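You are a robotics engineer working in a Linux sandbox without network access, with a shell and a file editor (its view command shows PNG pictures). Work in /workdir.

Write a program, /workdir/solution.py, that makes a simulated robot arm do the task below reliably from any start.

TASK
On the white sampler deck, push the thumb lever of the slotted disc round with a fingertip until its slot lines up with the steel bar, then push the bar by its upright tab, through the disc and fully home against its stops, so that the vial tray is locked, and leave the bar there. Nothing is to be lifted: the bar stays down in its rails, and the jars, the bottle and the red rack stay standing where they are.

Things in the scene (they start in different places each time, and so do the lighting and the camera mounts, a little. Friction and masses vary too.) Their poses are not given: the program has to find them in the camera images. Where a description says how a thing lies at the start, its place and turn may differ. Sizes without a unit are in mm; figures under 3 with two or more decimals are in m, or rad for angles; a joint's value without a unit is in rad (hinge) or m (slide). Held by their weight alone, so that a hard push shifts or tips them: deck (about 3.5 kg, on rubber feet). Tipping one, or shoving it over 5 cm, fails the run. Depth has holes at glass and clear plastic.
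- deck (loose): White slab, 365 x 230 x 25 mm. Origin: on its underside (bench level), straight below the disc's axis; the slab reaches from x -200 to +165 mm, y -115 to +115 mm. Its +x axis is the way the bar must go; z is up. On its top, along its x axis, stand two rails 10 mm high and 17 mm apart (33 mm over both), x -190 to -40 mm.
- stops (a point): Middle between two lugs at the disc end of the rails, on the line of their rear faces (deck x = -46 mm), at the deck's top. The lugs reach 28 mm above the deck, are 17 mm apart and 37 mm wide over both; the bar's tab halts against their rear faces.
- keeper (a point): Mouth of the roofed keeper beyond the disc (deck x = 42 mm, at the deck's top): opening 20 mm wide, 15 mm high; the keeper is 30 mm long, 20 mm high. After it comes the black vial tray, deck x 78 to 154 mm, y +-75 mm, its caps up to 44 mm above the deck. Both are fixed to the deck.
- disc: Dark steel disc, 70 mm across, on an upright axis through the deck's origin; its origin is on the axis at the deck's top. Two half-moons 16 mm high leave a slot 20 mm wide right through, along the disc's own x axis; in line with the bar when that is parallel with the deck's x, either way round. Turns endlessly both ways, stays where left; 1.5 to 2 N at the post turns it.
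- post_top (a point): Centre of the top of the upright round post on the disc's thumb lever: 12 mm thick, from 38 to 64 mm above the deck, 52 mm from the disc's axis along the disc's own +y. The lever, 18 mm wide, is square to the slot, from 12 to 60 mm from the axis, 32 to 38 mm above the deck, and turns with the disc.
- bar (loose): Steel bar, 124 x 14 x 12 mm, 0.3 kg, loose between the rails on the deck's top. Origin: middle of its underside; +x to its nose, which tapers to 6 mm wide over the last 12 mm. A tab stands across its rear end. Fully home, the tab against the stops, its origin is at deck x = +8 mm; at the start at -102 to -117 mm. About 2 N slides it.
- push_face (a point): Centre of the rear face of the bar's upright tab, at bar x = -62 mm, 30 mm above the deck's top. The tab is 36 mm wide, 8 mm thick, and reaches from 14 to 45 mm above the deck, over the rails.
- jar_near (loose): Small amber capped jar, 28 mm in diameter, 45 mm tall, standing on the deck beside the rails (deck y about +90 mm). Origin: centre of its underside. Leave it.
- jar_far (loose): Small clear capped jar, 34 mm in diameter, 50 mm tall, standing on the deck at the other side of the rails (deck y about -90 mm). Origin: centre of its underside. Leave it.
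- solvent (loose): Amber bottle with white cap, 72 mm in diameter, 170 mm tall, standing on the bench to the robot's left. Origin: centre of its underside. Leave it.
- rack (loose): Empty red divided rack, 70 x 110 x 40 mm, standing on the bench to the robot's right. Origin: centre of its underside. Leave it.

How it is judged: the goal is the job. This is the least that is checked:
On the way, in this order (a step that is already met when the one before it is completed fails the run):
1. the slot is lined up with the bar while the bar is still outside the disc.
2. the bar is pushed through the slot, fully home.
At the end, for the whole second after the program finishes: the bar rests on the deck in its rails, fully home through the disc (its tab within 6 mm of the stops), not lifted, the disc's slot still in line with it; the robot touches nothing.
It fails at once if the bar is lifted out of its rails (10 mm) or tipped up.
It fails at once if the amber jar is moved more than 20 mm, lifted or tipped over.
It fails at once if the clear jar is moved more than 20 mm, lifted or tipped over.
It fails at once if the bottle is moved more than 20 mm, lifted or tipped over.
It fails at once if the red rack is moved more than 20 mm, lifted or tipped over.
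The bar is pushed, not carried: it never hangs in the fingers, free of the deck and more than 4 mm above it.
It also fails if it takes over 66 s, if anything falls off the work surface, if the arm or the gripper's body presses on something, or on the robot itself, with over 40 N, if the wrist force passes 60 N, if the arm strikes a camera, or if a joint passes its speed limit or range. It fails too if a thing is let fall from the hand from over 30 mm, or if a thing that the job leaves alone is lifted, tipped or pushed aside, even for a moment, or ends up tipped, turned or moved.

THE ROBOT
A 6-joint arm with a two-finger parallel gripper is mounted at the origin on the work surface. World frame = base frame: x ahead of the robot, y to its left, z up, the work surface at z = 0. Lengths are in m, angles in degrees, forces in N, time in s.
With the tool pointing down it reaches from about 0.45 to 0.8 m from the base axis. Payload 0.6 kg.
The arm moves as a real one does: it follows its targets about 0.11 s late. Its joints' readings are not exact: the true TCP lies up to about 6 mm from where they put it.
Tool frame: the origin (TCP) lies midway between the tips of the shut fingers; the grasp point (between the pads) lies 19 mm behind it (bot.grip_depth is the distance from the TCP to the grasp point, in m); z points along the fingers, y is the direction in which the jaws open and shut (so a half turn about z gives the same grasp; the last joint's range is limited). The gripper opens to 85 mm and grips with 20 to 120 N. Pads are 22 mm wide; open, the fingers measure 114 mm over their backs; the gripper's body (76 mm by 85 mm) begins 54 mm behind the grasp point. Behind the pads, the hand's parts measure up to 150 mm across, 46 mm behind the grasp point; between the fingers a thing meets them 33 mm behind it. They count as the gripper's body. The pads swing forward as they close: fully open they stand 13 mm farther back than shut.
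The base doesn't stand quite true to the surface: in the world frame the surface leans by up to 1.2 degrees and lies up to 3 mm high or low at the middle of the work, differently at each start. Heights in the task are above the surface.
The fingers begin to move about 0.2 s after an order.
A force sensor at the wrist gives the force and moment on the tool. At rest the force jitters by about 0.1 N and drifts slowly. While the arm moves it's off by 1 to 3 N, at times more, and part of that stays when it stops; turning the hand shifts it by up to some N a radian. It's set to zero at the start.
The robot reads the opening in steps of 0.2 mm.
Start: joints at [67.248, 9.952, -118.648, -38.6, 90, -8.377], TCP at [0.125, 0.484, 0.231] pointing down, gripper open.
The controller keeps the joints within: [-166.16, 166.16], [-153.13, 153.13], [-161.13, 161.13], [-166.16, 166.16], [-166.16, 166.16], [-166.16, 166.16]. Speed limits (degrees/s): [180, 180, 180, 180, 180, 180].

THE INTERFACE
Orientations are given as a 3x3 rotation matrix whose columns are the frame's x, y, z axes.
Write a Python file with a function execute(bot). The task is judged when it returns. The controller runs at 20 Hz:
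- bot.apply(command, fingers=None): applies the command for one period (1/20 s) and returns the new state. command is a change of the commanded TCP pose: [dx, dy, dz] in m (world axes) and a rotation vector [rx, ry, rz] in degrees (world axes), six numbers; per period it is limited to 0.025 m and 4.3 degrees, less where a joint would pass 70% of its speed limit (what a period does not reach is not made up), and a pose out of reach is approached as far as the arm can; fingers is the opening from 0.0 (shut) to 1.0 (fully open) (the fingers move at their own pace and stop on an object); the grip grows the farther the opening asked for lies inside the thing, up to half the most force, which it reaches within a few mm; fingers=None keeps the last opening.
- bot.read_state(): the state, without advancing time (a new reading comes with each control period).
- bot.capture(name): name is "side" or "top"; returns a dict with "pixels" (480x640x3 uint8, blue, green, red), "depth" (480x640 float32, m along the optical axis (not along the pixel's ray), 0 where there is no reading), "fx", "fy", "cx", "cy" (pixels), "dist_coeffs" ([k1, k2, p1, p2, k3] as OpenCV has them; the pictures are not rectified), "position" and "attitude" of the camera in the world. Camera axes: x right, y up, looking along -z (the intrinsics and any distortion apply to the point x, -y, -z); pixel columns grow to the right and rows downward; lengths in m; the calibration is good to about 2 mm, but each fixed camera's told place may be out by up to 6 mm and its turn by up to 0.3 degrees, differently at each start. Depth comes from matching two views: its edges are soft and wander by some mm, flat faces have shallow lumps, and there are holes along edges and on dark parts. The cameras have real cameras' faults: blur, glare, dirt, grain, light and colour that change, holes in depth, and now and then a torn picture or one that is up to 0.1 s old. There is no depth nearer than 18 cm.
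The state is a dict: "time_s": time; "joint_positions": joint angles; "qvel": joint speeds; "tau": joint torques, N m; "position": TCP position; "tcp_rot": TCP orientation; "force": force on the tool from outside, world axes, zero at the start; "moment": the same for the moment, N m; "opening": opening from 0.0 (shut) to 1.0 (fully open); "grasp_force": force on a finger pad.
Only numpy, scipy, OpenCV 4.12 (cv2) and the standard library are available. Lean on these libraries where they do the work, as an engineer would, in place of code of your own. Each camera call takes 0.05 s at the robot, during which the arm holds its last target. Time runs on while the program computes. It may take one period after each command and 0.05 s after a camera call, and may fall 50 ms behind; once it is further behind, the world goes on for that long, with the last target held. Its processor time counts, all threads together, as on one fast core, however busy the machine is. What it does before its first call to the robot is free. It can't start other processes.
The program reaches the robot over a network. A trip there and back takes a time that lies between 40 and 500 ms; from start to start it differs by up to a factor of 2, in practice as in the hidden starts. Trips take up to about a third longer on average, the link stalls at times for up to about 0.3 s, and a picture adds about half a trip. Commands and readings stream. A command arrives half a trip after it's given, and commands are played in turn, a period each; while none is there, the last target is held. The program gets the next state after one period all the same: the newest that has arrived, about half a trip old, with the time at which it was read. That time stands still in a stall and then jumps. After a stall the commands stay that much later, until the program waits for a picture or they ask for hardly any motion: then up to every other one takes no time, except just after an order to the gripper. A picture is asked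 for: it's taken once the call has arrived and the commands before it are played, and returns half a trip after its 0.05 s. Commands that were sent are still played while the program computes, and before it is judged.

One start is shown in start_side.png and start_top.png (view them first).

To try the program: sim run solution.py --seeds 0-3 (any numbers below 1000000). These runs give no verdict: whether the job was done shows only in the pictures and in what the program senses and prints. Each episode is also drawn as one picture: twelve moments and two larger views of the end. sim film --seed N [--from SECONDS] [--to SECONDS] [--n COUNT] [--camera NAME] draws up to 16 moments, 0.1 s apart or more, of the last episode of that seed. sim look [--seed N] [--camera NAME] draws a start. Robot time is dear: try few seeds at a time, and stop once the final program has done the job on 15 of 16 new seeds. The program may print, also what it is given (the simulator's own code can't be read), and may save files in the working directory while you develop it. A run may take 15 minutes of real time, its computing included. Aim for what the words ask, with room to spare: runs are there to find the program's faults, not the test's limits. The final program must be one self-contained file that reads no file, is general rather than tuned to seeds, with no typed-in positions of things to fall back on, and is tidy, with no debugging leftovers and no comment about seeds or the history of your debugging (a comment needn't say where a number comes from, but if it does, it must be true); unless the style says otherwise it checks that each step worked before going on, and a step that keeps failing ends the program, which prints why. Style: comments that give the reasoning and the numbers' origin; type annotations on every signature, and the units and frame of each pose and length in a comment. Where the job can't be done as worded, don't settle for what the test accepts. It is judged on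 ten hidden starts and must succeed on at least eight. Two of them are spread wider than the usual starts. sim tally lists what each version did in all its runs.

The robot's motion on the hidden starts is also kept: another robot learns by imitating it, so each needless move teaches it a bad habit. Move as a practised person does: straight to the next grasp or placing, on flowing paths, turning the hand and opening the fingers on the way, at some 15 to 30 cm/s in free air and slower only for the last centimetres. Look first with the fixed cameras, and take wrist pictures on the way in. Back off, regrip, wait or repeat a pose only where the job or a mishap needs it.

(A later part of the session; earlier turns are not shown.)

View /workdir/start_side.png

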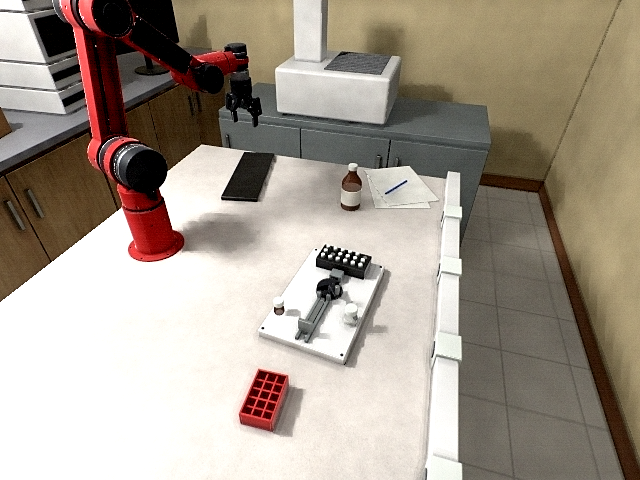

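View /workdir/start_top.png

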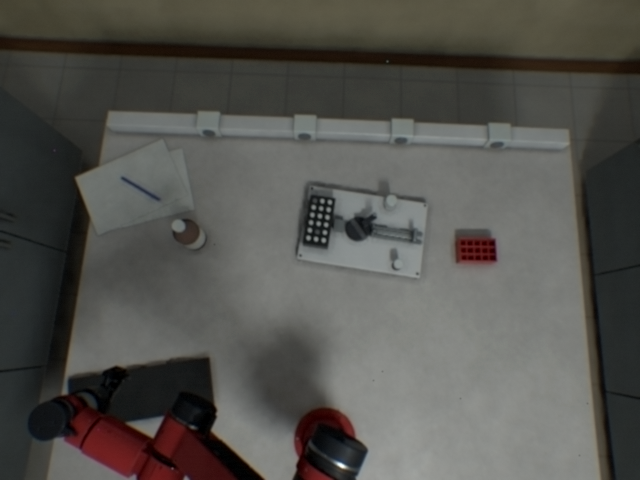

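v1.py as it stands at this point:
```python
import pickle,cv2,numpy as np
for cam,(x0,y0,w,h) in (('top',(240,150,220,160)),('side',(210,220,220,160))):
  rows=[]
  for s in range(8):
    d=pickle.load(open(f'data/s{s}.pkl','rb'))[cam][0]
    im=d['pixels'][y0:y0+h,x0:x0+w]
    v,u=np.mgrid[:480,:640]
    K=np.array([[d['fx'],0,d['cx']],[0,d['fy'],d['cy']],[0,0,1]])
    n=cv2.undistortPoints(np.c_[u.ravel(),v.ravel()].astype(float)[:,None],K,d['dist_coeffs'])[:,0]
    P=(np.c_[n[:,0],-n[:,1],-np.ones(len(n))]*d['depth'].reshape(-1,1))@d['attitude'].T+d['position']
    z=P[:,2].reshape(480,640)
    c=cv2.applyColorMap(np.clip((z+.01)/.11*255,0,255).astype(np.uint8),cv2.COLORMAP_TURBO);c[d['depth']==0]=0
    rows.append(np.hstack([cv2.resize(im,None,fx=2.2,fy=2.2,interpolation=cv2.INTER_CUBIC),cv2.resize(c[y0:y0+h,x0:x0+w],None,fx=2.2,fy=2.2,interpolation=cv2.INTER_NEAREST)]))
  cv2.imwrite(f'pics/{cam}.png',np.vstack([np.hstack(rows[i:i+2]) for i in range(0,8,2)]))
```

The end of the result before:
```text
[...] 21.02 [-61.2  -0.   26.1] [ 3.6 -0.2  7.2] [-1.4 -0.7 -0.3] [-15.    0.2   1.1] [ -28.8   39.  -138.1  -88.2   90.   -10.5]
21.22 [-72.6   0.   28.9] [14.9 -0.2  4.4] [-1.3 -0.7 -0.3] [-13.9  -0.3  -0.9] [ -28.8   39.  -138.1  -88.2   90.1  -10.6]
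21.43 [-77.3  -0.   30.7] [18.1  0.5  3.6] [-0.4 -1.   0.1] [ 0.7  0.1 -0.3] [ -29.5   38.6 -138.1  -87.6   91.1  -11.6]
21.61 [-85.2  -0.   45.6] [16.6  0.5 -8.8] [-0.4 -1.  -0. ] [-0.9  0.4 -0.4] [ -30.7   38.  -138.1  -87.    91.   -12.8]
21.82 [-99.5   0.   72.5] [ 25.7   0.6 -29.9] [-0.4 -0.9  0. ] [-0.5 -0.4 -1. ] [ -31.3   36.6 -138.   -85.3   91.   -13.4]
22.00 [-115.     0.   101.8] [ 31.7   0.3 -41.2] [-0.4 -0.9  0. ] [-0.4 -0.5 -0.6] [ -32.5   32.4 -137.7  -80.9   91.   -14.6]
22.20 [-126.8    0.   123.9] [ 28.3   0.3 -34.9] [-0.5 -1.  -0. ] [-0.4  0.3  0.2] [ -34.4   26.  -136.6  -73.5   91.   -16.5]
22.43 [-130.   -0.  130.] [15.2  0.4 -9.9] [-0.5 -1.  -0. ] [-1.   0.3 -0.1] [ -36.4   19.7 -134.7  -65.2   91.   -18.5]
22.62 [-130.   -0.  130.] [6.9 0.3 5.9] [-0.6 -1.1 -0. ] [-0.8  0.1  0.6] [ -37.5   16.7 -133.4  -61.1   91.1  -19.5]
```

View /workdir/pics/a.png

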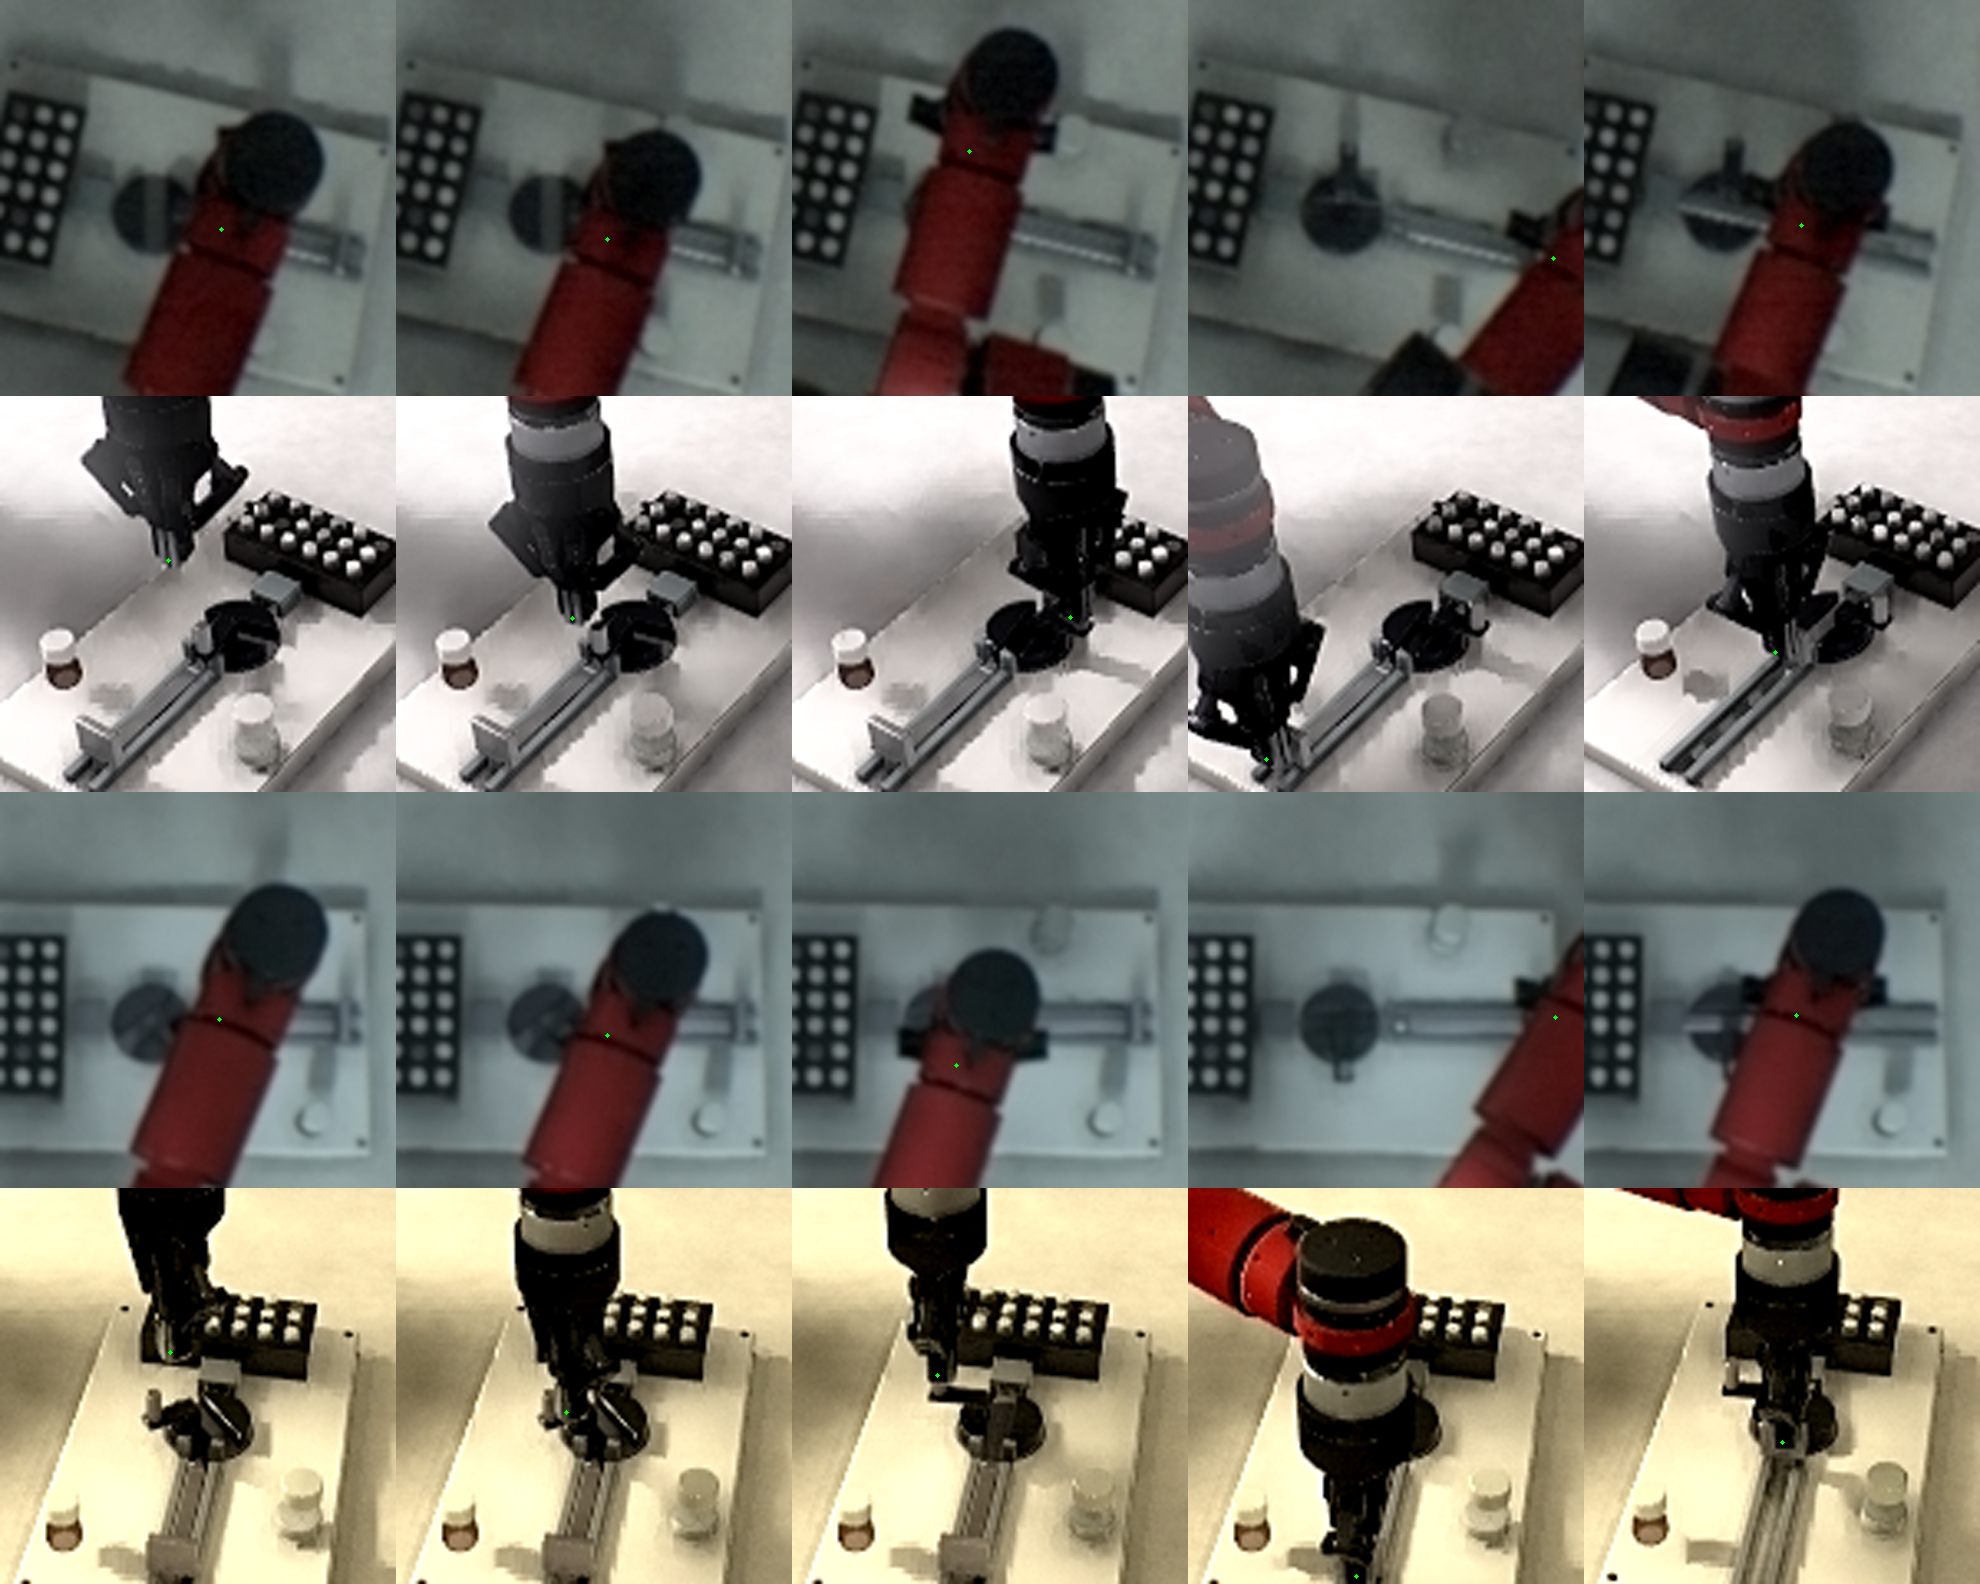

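```bash
cd /workdir; cat > per.py <<'E'
from __future__ import annotations

from dataclasses import dataclass
from typing import Any, Callable

import cv2
import numpy as np
from scipy import ndimage
from scipy.optimize import least_squares
from scipy.spatial.transform import Rotation

Array = np.ndarray

# Sizes from the task sheet (m, deck frame).
DECK_THICKNESS = 0.025
DECK_BLOCKS = (  # x from, x to, half width, height; later blocks cover earlier ones
    (-0.200, 0.165, 0.115, 0.0),     # slab
    (-0.190, -0.040, 0.0165, 0.010),  # rails, filled by the bar
    (0.042, 0.072, 0.015, 0.020),    # keeper (its outer width is read off the pictures)
    (0.078, 0.154, 0.075, 0.038),    # tray: in depth a little lower than its 44 mm caps
)
DISC_RADIUS = 0.035
POST_ORBIT = 0.052
POST_RADIUS = 0.006
TAB_THICKNESS = 0.008
TAB_HOME_X = -0.054  # the tab's rear face when its front is on the stops at -46 mm

# Measured in the top camera's pictures: the dark screws 10 mm inside the slab's corners (m, deck frame).
SCREWS = np.array([[x, y, 0.0] for x in (-0.190, 0.155) for y in (-0.105, 0.105)])


class StepFailed(Exception):
    """A step of the job did not work; the message says why."""


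@dataclass
class Frame:
    """A deck frame: its origin (m, world) and its axes (columns, world)."""

    origin: Array
    axes: Array

    def to_world(self, points: Array) -> Array:
        """Points (m) from this frame to the world."""
        return points @ self.axes.T + self.origin

    def to_local(self, points: Array) -> Array:
        """Points (m) from the world to this frame."""
        return (points - self.origin) @ self.axes

    def moved(self, change: Array) -> Frame:
        """This frame after a change of x, y, z (m) and yaw (rad) in its own axes."""
        return Frame(self.to_world(change[:3]), self.axes @ turn_z(change[3]))


def turn_z(angle: float) -> Array:
    """The rotation by an angle (rad) about z."""
    return Rotation.from_rotvec([0.0, 0.0, angle]).as_matrix()


def wrap(angle: float, period: float = 2 * np.pi) -> float:
    """The equivalent angle (rad) nearest to zero."""
    return (angle + period / 2) % period - period / 2


# ---------------------------------------------------------------- seeing


class View:
    """One picture with its camera's model."""

    def __init__(self, shot: dict[str, Any]) -> None:
        self.pixels = shot["pixels"]
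        self.depth = shot["depth"]  # m along the optical axis
        self.eye = np.asarray(shot["position"])  # m, world
        self.axes = np.asarray(shot["attitude"]) * [1, -1, -1]  # OpenCV's camera axes, world
        self.matrix = np.array([[shot["fx"], 0, shot["cx"]], [0, shot["fy"], shot["cy"]], [0, 0, 1]])
        self.distortion = np.asarray(shot["dist_coeffs"], float)

    def project(self, points: Array) -> Array:
        """Pixel coordinates (column, row) of points (m, world)."""
        seen = ((points - self.eye) @ self.axes).reshape(-1, 3)
        pixels, _ = cv2.projectPoints(seen, np.zeros(3), np.zeros(3), self.matrix, self.distortion)
        return pixels.reshape(*points.shape[:-1], 2)

    def rays(self, pixels: Array) -> Array:
        """Rays (world axes, 1 m along the optical axis) through pixels (column, row)."""
        flat = cv2.undistortPoints(pixels.astype(float).reshape(-1, 1, 2), self.matrix, self.distortion)
        return np.c_[flat[:, 0], np.ones(len(flat))] @ self.axes.T

    def window(self, frame: Frame, low: Array, high: Array) -> tuple[slice, slice]:
        """The rows and columns that show a box, given by two corners (m, in the frame)."""
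        corners = np.stack(np.meshgrid(*zip(low, high)), -1).reshape(-1, 3)
        pixels = np.clip(self.project(frame.to_world(corners)), 0, self.depth.shape[::-1]).astype(int)
        (left, top), (right, bottom) = pixels.min(0), pixels.max(0)
        return slice(top, bottom + 1), slice(left, right + 1)

    def cloud(self, frame: Frame, low: Array, high: Array, stride: int = 1) -> Array:
        """The depth points inside a box; the points and its corners are in m, in the frame."""
        rows, columns = self.window(frame, low, high)
        depth = self.depth[rows, columns][::stride, ::stride]
        row, column = np.nonzero(depth > 0)
        if len(row) == 0:
            return np.empty((0, 3))
        rays = self.rays(np.c_[column, row] * stride + [columns.start, rows.start])
        points = frame.to_local(self.eye + rays * depth[row, column, None])
        return points[np.all((points > low) & (points < high), axis=1)]


def deck_relief(cell: float) -> Array:
    """The deck's heights (m) on a grid [x, y] of cells (m) over +-0.24 m of the deck frame."""
    steps = round(0.24 / cell)
    x, y = np.mgrid[-steps:steps + 1, -steps:steps + 1] * cell
    relief = np.full(x.shape, -DECK_THICKNESS, np.float32)
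    for start, end, half_width, height in DECK_BLOCKS:
        relief[(x >= start) & (x <= end) & (abs(y) <= half_width)] = height
    relief[np.hypot(x, y) < DISC_RADIUS] = 0.014  # between half-moons and slot, whose turn is unknown
    return cv2.GaussianBlur(relief, None, 0.003 / cell)  # depth edges are soft by about a pixel, 3 mm


def search_deck(view: View) -> Frame:
    """Find the deck to about 5 mm and 3 degrees by matching its relief, at every turn, over the bench."""
    low, high = np.array([0.15, -0.6, -0.04]), np.array([1.0, 0.6, 0.12])  # m, world: the arm's reach
    points = view.cloud(Frame(np.zeros(3), np.eye(3)), low, high, stride=2)
    basis = np.c_[points[:, :2], np.ones(len(points))]
    bench = np.zeros(3)  # z = bench . (x, y, 1), m, world
    for band in (0.02, 0.012, 0.008, 0.006):  # m: from the bench's lean down to the depth noise
        near = abs(points[:, 2] - basis @ bench) < band
        bench = np.linalg.lstsq(basis[near], points[near, 2], rcond=None)[0]

    cell = 0.008  # m; every cell then holds a point or two
    relief = deck_relief(cell) + DECK_THICKNESS
    half = len(relief) // 2
    heights = np.zeros(np.ceil((high - low)[:2] / cell).astype(int) + 1, np.float32)
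    heights[tuple(np.rint((points - low)[:, :2] / cell).astype(int).T)] = points[:, 2] - basis @ bench
    heights = np.pad(heights.clip(0, relief.max()), half)
    matches = []
    for degrees in range(0, 360, 6):
        turn = cv2.getRotationMatrix2D((half, half), degrees, 1)
        scores = cv2.matchTemplate(heights, cv2.warpAffine(relief, turn, relief.shape), cv2.TM_CCOEFF)
        _, score, _, (column, row) = cv2.minMaxLoc(scores)
        matches.append((score, degrees, row, column))
    _, degrees, row, column = max(matches)

    place = low[:2] + cell * np.array([row, column])  # m, world
    lean = Rotation.from_rotvec([bench[1], -bench[0], 0.0]).as_matrix()
    return Frame(np.r_[place, bench @ np.r_[place, 1] + DECK_THICKNESS], lean @ turn_z(np.radians(degrees)))


def fit_relief(view: View, guess: Frame) -> Frame | None:
    """Refine the deck's pose on the depth points, to about 2 mm; None if they do not show the deck."""
    points = view.cloud(guess, np.array([-0.225, -0.14, -0.05]), np.array([0.19, 0.14, 0.06]))[::2]
    if len(points) < 500:
        return None
    cell = 0.001  # m
    relief = deck_relief(cell)

    def misfit(change: Array) -> Array:
        """Heights (m) of the points over the deck moved by x, y, z (m) and yaw (rad)."""
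        local = (points - change[:3]) @ turn_z(change[3])
        cells = local[:, :2].T / cell + len(relief) // 2
        return local[:, 2] - ndimage.map_coordinates(relief, cells, float, order=1, mode="nearest")

    # The soft loss keeps the jars, the tab and the lever, which the relief lacks, from pulling.
    fit = least_squares(misfit, np.zeros(4), loss="soft_l1", f_scale=0.004,
                        x_scale=[0.01, 0.01, 0.01, 0.05], ftol=1e-4, max_nfev=20)
    return guess.moved(fit.x) if np.mean(abs(fit.fun) < 0.008) > 0.7 else None


def fit_screws(view: View, guess: Frame) -> Frame | None:
    """Refine the deck's pose on its corner screws; None unless three agree.

    Unlike depth edges they do not wander, and being flat they cast no shadow.
    """
    grey = np.log(cv2.cvtColor(view.pixels, cv2.COLOR_BGR2GRAY).astype(np.float32) + 5)
    # A screw is some 2 pixels wide; the search covers 4 pixels (12 mm) round it, in eighths.
    size, zoom, search = 25, 8, 4
    pairs = []
    for screw, pixel in zip(SCREWS, view.project(guess.to_world(SCREWS)).round()):
        patch = cv2.getRectSubPix(grey, (size, size), tuple(pixel))
        xx, xy, yy = (ndimage.gaussian_filter(patch - patch.mean(), 1.0, order=o) for o in ((0, 2), (1, 1), (2, 0)))
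        # The lesser curvature is high on a dark dot and nil along the slab's edge or a shadow's.
        dot = cv2.resize(xx + yy - np.hypot(xx - yy, 2 * xy), None, fx=zoom, fy=zoom,
                         interpolation=cv2.INTER_LANCZOS4)
        mask = cv2.circle(np.zeros(dot.shape, np.uint8), (len(dot) // 2,) * 2, search * zoom, 1, -1)
        _, strength, _, peak = cv2.minMaxLoc(dot, mask)
        if strength > 0.02:
            ray = view.rays(pixel + (np.array(peak) + 0.5) / zoom - size / 2)[0] @ guess.axes
            eye = guess.to_local(view.eye)
            pairs.append((screw[:2], (eye - ray * eye[2] / ray[2])[:2]))
    if len(pairs) < 3:
        return None
    model, seen = (np.array(points, np.float32) for points in zip(*pairs))
    fit, agree = cv2.estimateAffinePartial2D(model, seen, ransacReprojThreshold=0.002)
    if fit is None or agree.sum() < 3:
        return None
    return guess.moved(np.array([*fit[:, 2], 0.0, np.arctan2(fit[1, 0], fit[0, 0])]))


def find_lever(view: View, deck: Frame) -> float | None:
    """The lever's bearing (rad, deck frame) from depth, to about 3 degrees; None if it is not seen."""
    # Only lever and post stand over 32 mm high this close to the axis: the lugs end at 28 mm.
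    points = view.cloud(deck, np.array([-0.065, -0.065, 0.032]), np.array([0.065, 0.065, 0.075]))
    radius = np.hypot(points[:, 0], points[:, 1])
    spokes = ((points[:, 0] + 1j * points[:, 1]) / radius)[(radius > 0.02) & (radius < 0.064)]
    if len(spokes) == 0:
        return None
    # The 18 mm lever spans up to +-25 degrees; the densest such sector leaves out stray points.
    together = abs(np.angle(spokes[:, None] / spokes)) < np.radians(25)
    lever = spokes[together[together.sum(1).argmax()]]
    return float(np.angle(lever.sum())) if len(lever) >= 15 else None


def disc_parts() -> list[Array]:
    """Corners (m) of the disc's convex parts with the lever along +x, lowest part first."""
    def prism(outline: Array, bottom: float, top: float) -> Array:
        """An outline (x, y) at two heights, all in m."""
        return np.vstack([np.c_[outline, np.full(len(outline), z)] for z in (bottom, top)])

    def arc(half_angle: float) -> Array:
        """Points on the unit circle within an angle (rad) of +x."""
        angles = np.linspace(-half_angle, half_angle, 33)
        return np.c_[np.cos(angles), np.sin(angles)]

    moon = DISC_RADIUS * arc(np.arccos(0.010 / DISC_RADIUS))
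    lever = np.array([[x, y] for x in (0.012, 0.060) for y in (-0.009, 0.009)])
    post = POST_RADIUS * arc(np.pi) + [POST_ORBIT, 0]
    return [prism(DISC_RADIUS * arc(np.pi), 0, 0), prism(moon, 0, 0.016), prism(-moon, 0, 0.016),
            prism(lever, 0.032, 0.038), prism(post, 0.038, 0.064), prism(post, 0.064, 0.064)]


def measure_lever(view: View, deck: Frame) -> float | None:
    """The bearing (rad, deck frame) of a lever that is clear of the rails, to about a degree.

    The disc is drawn at bearings round the depth estimate and compared with the picture. Each part's
    shade is fitted, so the light does not matter, and edges are compared, so shadows matter little.
    """
    guess = find_lever(view, deck)
    if guess is None:
        return None
    rows, columns = view.window(deck, np.array([-0.08, -0.08, 0.0]), np.array([0.08, 0.08, 0.064]))
    grey = cv2.cvtColor(view.pixels[rows, columns], cv2.COLOR_BGR2GRAY).astype(np.float32)
    zoom = 6  # drawn this much finer than the picture, for fractions of a pixel

    def coverage(parts: list[Array], bearing: float) -> list[Array]:
        """The share of each pixel that each part (m) fills when turned to a bearing (rad)."""
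        labels = np.zeros(np.multiply(grey.shape, zoom), np.uint8)
        for label, part in enumerate(parts, 1):
            pixels = view.project(deck.to_world(part @ turn_z(bearing).T)) - [columns.start, rows.start]
            cv2.fillConvexPoly(labels, cv2.convexHull(((pixels + 0.5) * zoom).astype(np.int32)), label)
        return [cv2.resize((labels == label).astype(np.float32), grey.shape[::-1], interpolation=cv2.INTER_AREA)
                for label in range(1, len(parts) + 1)]

    # Only a strip along the lever counts, which keeps the lugs and the keeper out.
    strip = np.array([[x, y, z] for x, z in ((-0.04, 0), (0.07, 0.04)) for y in (-0.024, 0.024)])
    inside = coverage([strip], guess)[0] > 0.5

    def edges(image: Array, blur: float) -> Array:
        """Both gradients, within the strip, of an image smoothed by blur (pixels)."""
        return np.concatenate([g[inside] for g in np.gradient(cv2.GaussianBlur(image, None, blur))])

    parts, seen = disc_parts(), edges(grey, 0.5)
    bearings = guess + np.radians(np.arange(-12, 12.1, 1.5))
    misfits = []
    for bearing in bearings:
        drawn = np.column_stack([edges(share, BLUR) for share in coverage(parts, bearing)])
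        misfits.append(np.sum((drawn @ np.linalg.lstsq(drawn, seen, rcond=None)[0] - seen) ** 2))
    best = int(np.argmin(misfits))
    DBG['fit']=misfits[best] / (seen @ seen)
    if best in (0, len(bearings) - 1) or misfits[best] > 0.5 * (seen @ seen):
        return None
    curve = np.polyfit(bearings[best - 1:best + 2], misfits[best - 1:best + 2], 2)
    return float(-curve[1] / (2 * curve[0]))


def find_tab(view: View, deck: Frame, front: float) -> float | None:
    """The x of the tab's rear face, looked for behind x = front (m, deck frame); None if it is not seen."""
    points = view.cloud(deck, np.array([-0.2, -0.02, 0.031]), np.array([front, 0.02, 0.06]))
    return float(np.median(points[:, 0])) - TAB_THICKNESS / 2 if len(points) >= 8 else None

BLUR=1.2
DBG={}
E
cat > t1.py <<'E'
import per,pickle,time
from per import *
cv2.setNumThreads(1)
np.set_printoptions(suppress=True,linewidth=200,precision=1)
def f(F): return None if F is None else np.r_[F.origin*1e3,np.degrees(np.arctan2(F.axes[1,0],F.axes[0,0]))]
for s in range(8):
    D=pickle.load(open(f'data/s{s}.pkl','rb'))
    for t,sd in zip(D['top'],D['side']):
        t0=time.process_time();v=View(t);a=search_deck(v);t1=time.process_time();b=fit_relief(v,a);c=fit_screws(v,b);e=fit_relief(View(sd),b)
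        k=c or b
        print(s,f(a),f(b),f(c),f(e),'%.1f %.1f'%(np.degrees(find_lever(v,k))%360,find_tab(v,k,-.1)*1e3),'%.2f %.2f'%(t1-t0,time.process_time()-t1))
for n in('e450','e577'):
    o,R,log,shots=pickle.load(open(f'data/{n}.pkl','rb'))
    v=View(shots[0][1]);k=fit_screws(v,fit_relief(v,search_deck(v)))
    for per.BLUR in(.8,1,1.2,1.4,1.7):
        t0=time.process_time();print(per.BLUR,np.degrees(measure_lever(View(shots[4][1]),k)),DBG,time.process_time()-t0)
    print('tab',find_tab(View(shots[6][1]),k,-.035))
    for sh in shots:
        T=Frame(sh[4]['position'],sh[4]['tcp_rot']);P=View(sh[1]).cloud(T,np.array([-.09,-.09,-.4]),np.array([.09,.09,-.03]))
        z=np.median(P[np.hypot(P[:,0],P[:,1])<.02,2]);Q=P[(abs(P[:,2]-z)<.006)&(np.hypot(P[:,0],P[:,1])<.045)]
        K=P[(abs(P[:,0])<.012)&(abs(P[:,1])>.045)&(P[:,2]>-.13)]
        print(sh[0],z,np.percentile(Q[:,:2],[1,99],axis=0).T.ravel()*1e3,np.percentile(K[:,1:],[3,50,97],axis=0).T.ravel()*1e3 if len(K) else 0)
E
python3 t1.py
```

```text
0 [606.   32.   31.7  66. ] [606.2  34.2  32.2  67.3] [604.6  33.5  32.2  67.6] [597.7  33.2  29.3  68.1] 216.3 -162.2 0.03 0.03
0 [606.   32.   31.8  66. ] [606.1  34.5  32.   67.5] [604.5  33.6  32.   67.6] [598.2  34.   29.8  67.9] 218.2 -164.9 0.02 0.03
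0 [606.   32.   31.8  66. ] [606.2  33.6  32.2  67.3] [604.5  33.5  32.2  67.6] [598.2  34.4  29.3  67.9] 217.1 -164.7 0.02 0.03
0 [606.   32.   31.9  66. ] [606.7  34.   32.2  67.2] [604.4  33.6  32.2  67.7] [597.8  33.3  29.7  67.9] 220.0 -163.6 0.03 0.03
1 [470.  208.   24.1 108. ] [471.8 207.5  24.4 110.4] [470.5 205.8  24.4 110.6] [477.3 194.8  26.  110.3] 161.3 -173.4 0.03 0.03
1 [470.  208.   24.1 108. ] [471.6 207.6  24.4 110.6] [470.5 205.8  24.4 110.6] [477.7 194.1  26.4 110.6] 155.8 -171.9 0.02 0.03
1 [470. 208.  24. 108.] [471.2 207.4  24.4 110.5] [470.4 205.8  24.4 110.6] [476.6 193.7  26.7 111.3] 161.6 -171.1 0.02 0.03
1 [470.  208.   24.1 108. ] [472.3 206.6  24.4 110.7] [470.5 205.8  24.4 110.6] [476.9 193.9  27.  110.5] 160.3 -171.0 0.02 0.03
2 [ 454. -104.   24.   72.] [ 452.3 -101.9   24.3   71.3] [ 450.8 -102.8   24.3   71.2] [448.  -97.1  20.1  71.4] 196.0 -169.8 0.02 0.03
2 [454.  -96.   24.2  72. ] [ 452.7 -101.3   24.6   71.4] [ 450.7 -102.7   24.5   71.2] [448.1 -96.9  20.4  71.8] 194.0 -170.7 0.02 0.03
2 [ 454. -104.   24.   72.] [ 452.5 -101.9   24.4   71.1] [ 450.9 -102.6   24.4   71.2] [448.2 -97.4  20.2  71.5] 194.2 -167.6 0.02 0.03
2 [ 454. -104.   24.   72.] [ 452.4 -102.9   24.6   71.6] [ 450.8 -102.7   24.6   71.3] [448.4 -97.4  20.3  71.4] 191.8 -168.3 0.02 0.03
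3 [582.  -48.   27.2  96. ] [576.4 -50.6  26.8  94. ] [575.6 -51.   26.7  93.7] [576.9 -45.7  20.6  93.5] 126.9 -174.6 0.02 0.03
3 [574.  -48.   26.9  96. ] [576.8 -51.6  27.3  93.9] [575.4 -51.   27.2  93.7] [576.7 -45.6  20.2  93.6] 131.4 -176.1 0.03 0.03
3 [574.  -48.   26.9  96. ] [576.2 -51.4  27.3  93.9] [575.5 -51.   27.2  93.7] [576.5 -46.3  20.3  93.5] 130.5 -175.7 0.03 0.03
3 [574.  -48.   26.9  96. ] [576.6 -51.1  26.9  93.6] [575.6 -51.1  26.9  93.7] [577.1 -46.   20.2  93.5] 131.0 -172.5 0.02 0.03
4 [550.  -48.   26.2  72. ] [547.8 -45.3  26.4  70.2] [545.5 -45.4  26.4  70.4] [545.4 -43.4  29.   71.1] 194.7 -172.0 0.02 0.03
4 [550.  -48.   26.3  72. ] [547.7 -45.5  26.1  70.4] [545.7 -45.4  26.1  70.4] [545.2 -44.3  29.   71.4] 190.2 -172.8 0.02 0.03
4 [550.  -48.   26.2  72. ] [547.1 -45.2  26.1  70.2] [545.5 -45.4  26.2  70.4] [545.5 -44.4  28.9  71.3] 193.4 -173.2 0.02 0.03
4 [550.  -48.   26.1  72. ] [547.5 -45.6  26.2  70.2] [545.7 -45.3  26.2  70.4] [545.5 -43.4  28.7  71.3] 196.3 -175.3 0.02 0.03
5 [654.  -48.   22.3  78. ] [666.  -53.8  22.4  80.1] [664.4 -53.2  22.4  79.9] [663.8 -52.2  26.7  80.2] 122.7 -174.8 0.03 0.03
5 [654.  -48.   22.3  78. ] [666.  -54.   22.2  80.1] [664.3 -53.2  22.3  79.9] [663.8 -51.9  26.9  80.2] 126.5 -174.6 0.03 0.03
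5 [654.  -56.   22.2  78. ] [666.4 -54.7  22.1  79.8] [664.4 -53.2  22.1  79.8] [663.6 -51.8  27.   80.2] 123.6 -175.4 0.02 0.03
5 [654.  -56.   22.2  78. ] [666.5 -53.8  22.2  79.9] [664.4 -53.2  22.2  79.9] [663.7 -52.3  27.   80.2] 124.7 -173.4 0.02 0.03
6 [470.  -16.   25.6  84. ] [471.5 -17.8  26.2  84.4] [470.3 -18.6  26.2  84.4] [473.8 -12.2  29.7  84.6] 241.0 -168.9 0.02 0.03
6 [470.  -16.   25.6  84. ] [471.2 -17.9  26.1  84.4] [470.3 -18.8  26.2  84.4] [473.6 -12.1  29.3  84.7] 236.4 -169.9 0.02 0.03
6 [470.  -16.   25.5  84. ] [471.4 -17.5  26.1  84.5] [470.1 -18.8  26.2  84.4] [474.  -11.9  29.5  84.5] 237.9 -168.7 0.02 0.03
6 [470.  -16.   25.5  84. ] [471.6 -18.3  26.   84.3] [470.3 -18.7  26.1  84.4] [474.6 -11.6  29.1  84.5] 238.9 -171.5 0.02 0.02
7 [598.   80.   29.9  78. ] [594.5  77.9  29.8  77.9] [593.1  77.1  29.8  77.5] [589.3  79.3  31.7  77.4] 156.4 -165.5 0.02 0.03
7 [598.   80.   29.9  78. ] [594.6  78.1  30.   77.5] [593.1  77.1  29.9  77.5] [589.4  80.3  31.8  77.9] 155.5 -164.3 0.02 0.02
7 [598.   80.   29.9  78. ] [594.5  78.4  29.8  77.8] [593.1  77.1  29.8  77.5] [589.4  80.   31.6  77.5] 152.4 -164.4 0.02 0.03
7 [590.   80.   29.8  78. ] [594.9  79.1  29.8  77.6] [593.1  77.1  29.8  77.5] [589.7  80.   31.6  77.7] 156.7 -163.7 0.02 0.03
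0.8 -80.15411482079688 {'fit': np.float32(0.28179127)} 0.01757667300000021
1 -80.14606233963886 {'fit': np.float32(0.26171488)} 0.017174234000000066
1.2 -80.13071188509078 {'fit': np.float32(0.2593327)} 0.017237963000000356
1.4 -80.10965509814162 {'fit': np.float32(0.2701229)} 0.017285562999999726
1.7 -80.07804497560717 {'fit': np.float32(0.30077413)} 0.01757650299999991
tab -0.04170579180607549
start -0.2830519537237346 [-42.2  30.8 -20.5  36.1] [  45.3   56.6   69.6 -118.2  -95.5  -52.2]
hover -0.2835982224683451 [-29.   29.  -32.8  31.9] 0
down -0.2828423423930698 [-27.7  23.5 -29.3  32.5] [ -73.4  -67.9  -62.7 -104.7  -79.8  -53.5]
turned -0.28203288521366043 [-37.2  29.6 -30.4  24.7] [ -59.3  -47.    59.7 -105.1  -93.1  -52.7]
tab -0.28335077383080937 [-33.6  28.6 -30.9  22.4] [ -54.7  -50.1   61.4 -107.1  -95.1  -58.8]
home -0.28329825015830745 [-34.8  30.3 -30.8  23.9] [ -57.8  -46.3   58.1 -105.6  -90.8  -54.9]
end -0.2826842241425907 [-36.7  28.4 -28.7  21.8] [ -61.6  -52.9   53.6 -106.2  -98.2  -67.2]
0.8 91.34354918514974 {'fit': np.float32(0.13244252)} 0.01495787400000026
1 91.34988784745846 {'fit': np.float32(0.11556226)} 0.014983294999999952
1.2 91.35017611588195 {'fit': np.float32(0.12036471)} 0.015069774000000091
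1.4 91.34850621213695 {'fit': np.float32(0.14127515)} 0.014831703999999668
1.7 91.33772304693468 {'fit': np.float32(0.18940261)} 0.015103244000000071
tab -0.045826433245067924
start -0.28351818802900985 [-39.7  25.6 -25.2  34.2] [  45.5   55.8   65.8 -114.7 -106.1  -57.6]
hover -0.28541176444923577 [-30.3  26.1 -33.6  26.5] [-50.9 -50.9 -50.9 -95.  -95.  -95. ]
down -0.2856615024423518 [-30.5  25.7 -35.   28.1] [ -49.1  -48.3  -47.5 -117.6 -112.8 -108. ]
turned -0.2837393097440666 [-40.9  22.4 -24.2  26.9] [ -51.    56.3   65.9 -121.2  -90.6  -47.1]
tab -0.28656302691153673 [-34.   26.5 -25.6  30.7] [ -50.   -47.6   65.2 -103.5  -92.4  -65.9]
home -0.2848199939813556 [-38.7  26.2 -26.1  26.9] [ -56.1  -46.9   63.4 -114.2  -95.   -40. ]
end -0.28553622537530504 [-38.8  29.  -26.   28.4] [ -56.5  -49.1   61.9 -116.2  -98.4  -85.5]
```

```bash
cd /workdir; cat > t2.py <<'E'
import per,pickle,time
from per import *
rows=[]
for n in('e450','e577'):
    o,R,log,shots=pickle.load(open(f'data/{n}.pkl','rb'))
    v=View(shots[0][1]);k=fit_screws(v,fit_relief(v,search_deck(v)))
    e=fit_relief(View(shots[-1][1]),k);print('deck moved',k.to_local(e.origin))
    for z in(-.284,-.1):
      r=[]
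      for sh in shots[1:6]:
        T=Frame(sh[4]['position'],sh[4]['tcp_rot']);v=View(sh[1])
        y,x=np.mgrid[90:-90:-.5,-90:90:.5]*1e-3
        uv=v.project(np.dstack([x,y,0*x])@k.axes.T+T.to_world(np.array([0,0,z]))).astype(np.float32)
        im=cv2.normalize(cv2.remap(v.pixels,uv,None,cv2.INTER_CUBIC),None,0,255,cv2.NORM_MINMAX)
        im=(255*(im/255.)**.6).astype(np.uint8)
        im[::20,::20]=(0,255,255);cv2.circle(im,(180,180),66 if z<-.2 else 126,(0,255,0));r.append(im)
      rows.append(np.hstack(r))
cv2.imwrite('pics/a.png',np.vstack(rows))
E
python3 t2.py
```

View /workdir/pics/a.png

```text
deck moved [ 1.52552261e-02 -1.83067288e-04 -4.77768123e-05]
deck moved [ 0.00582004 -0.00098164 -0.00028556]
```

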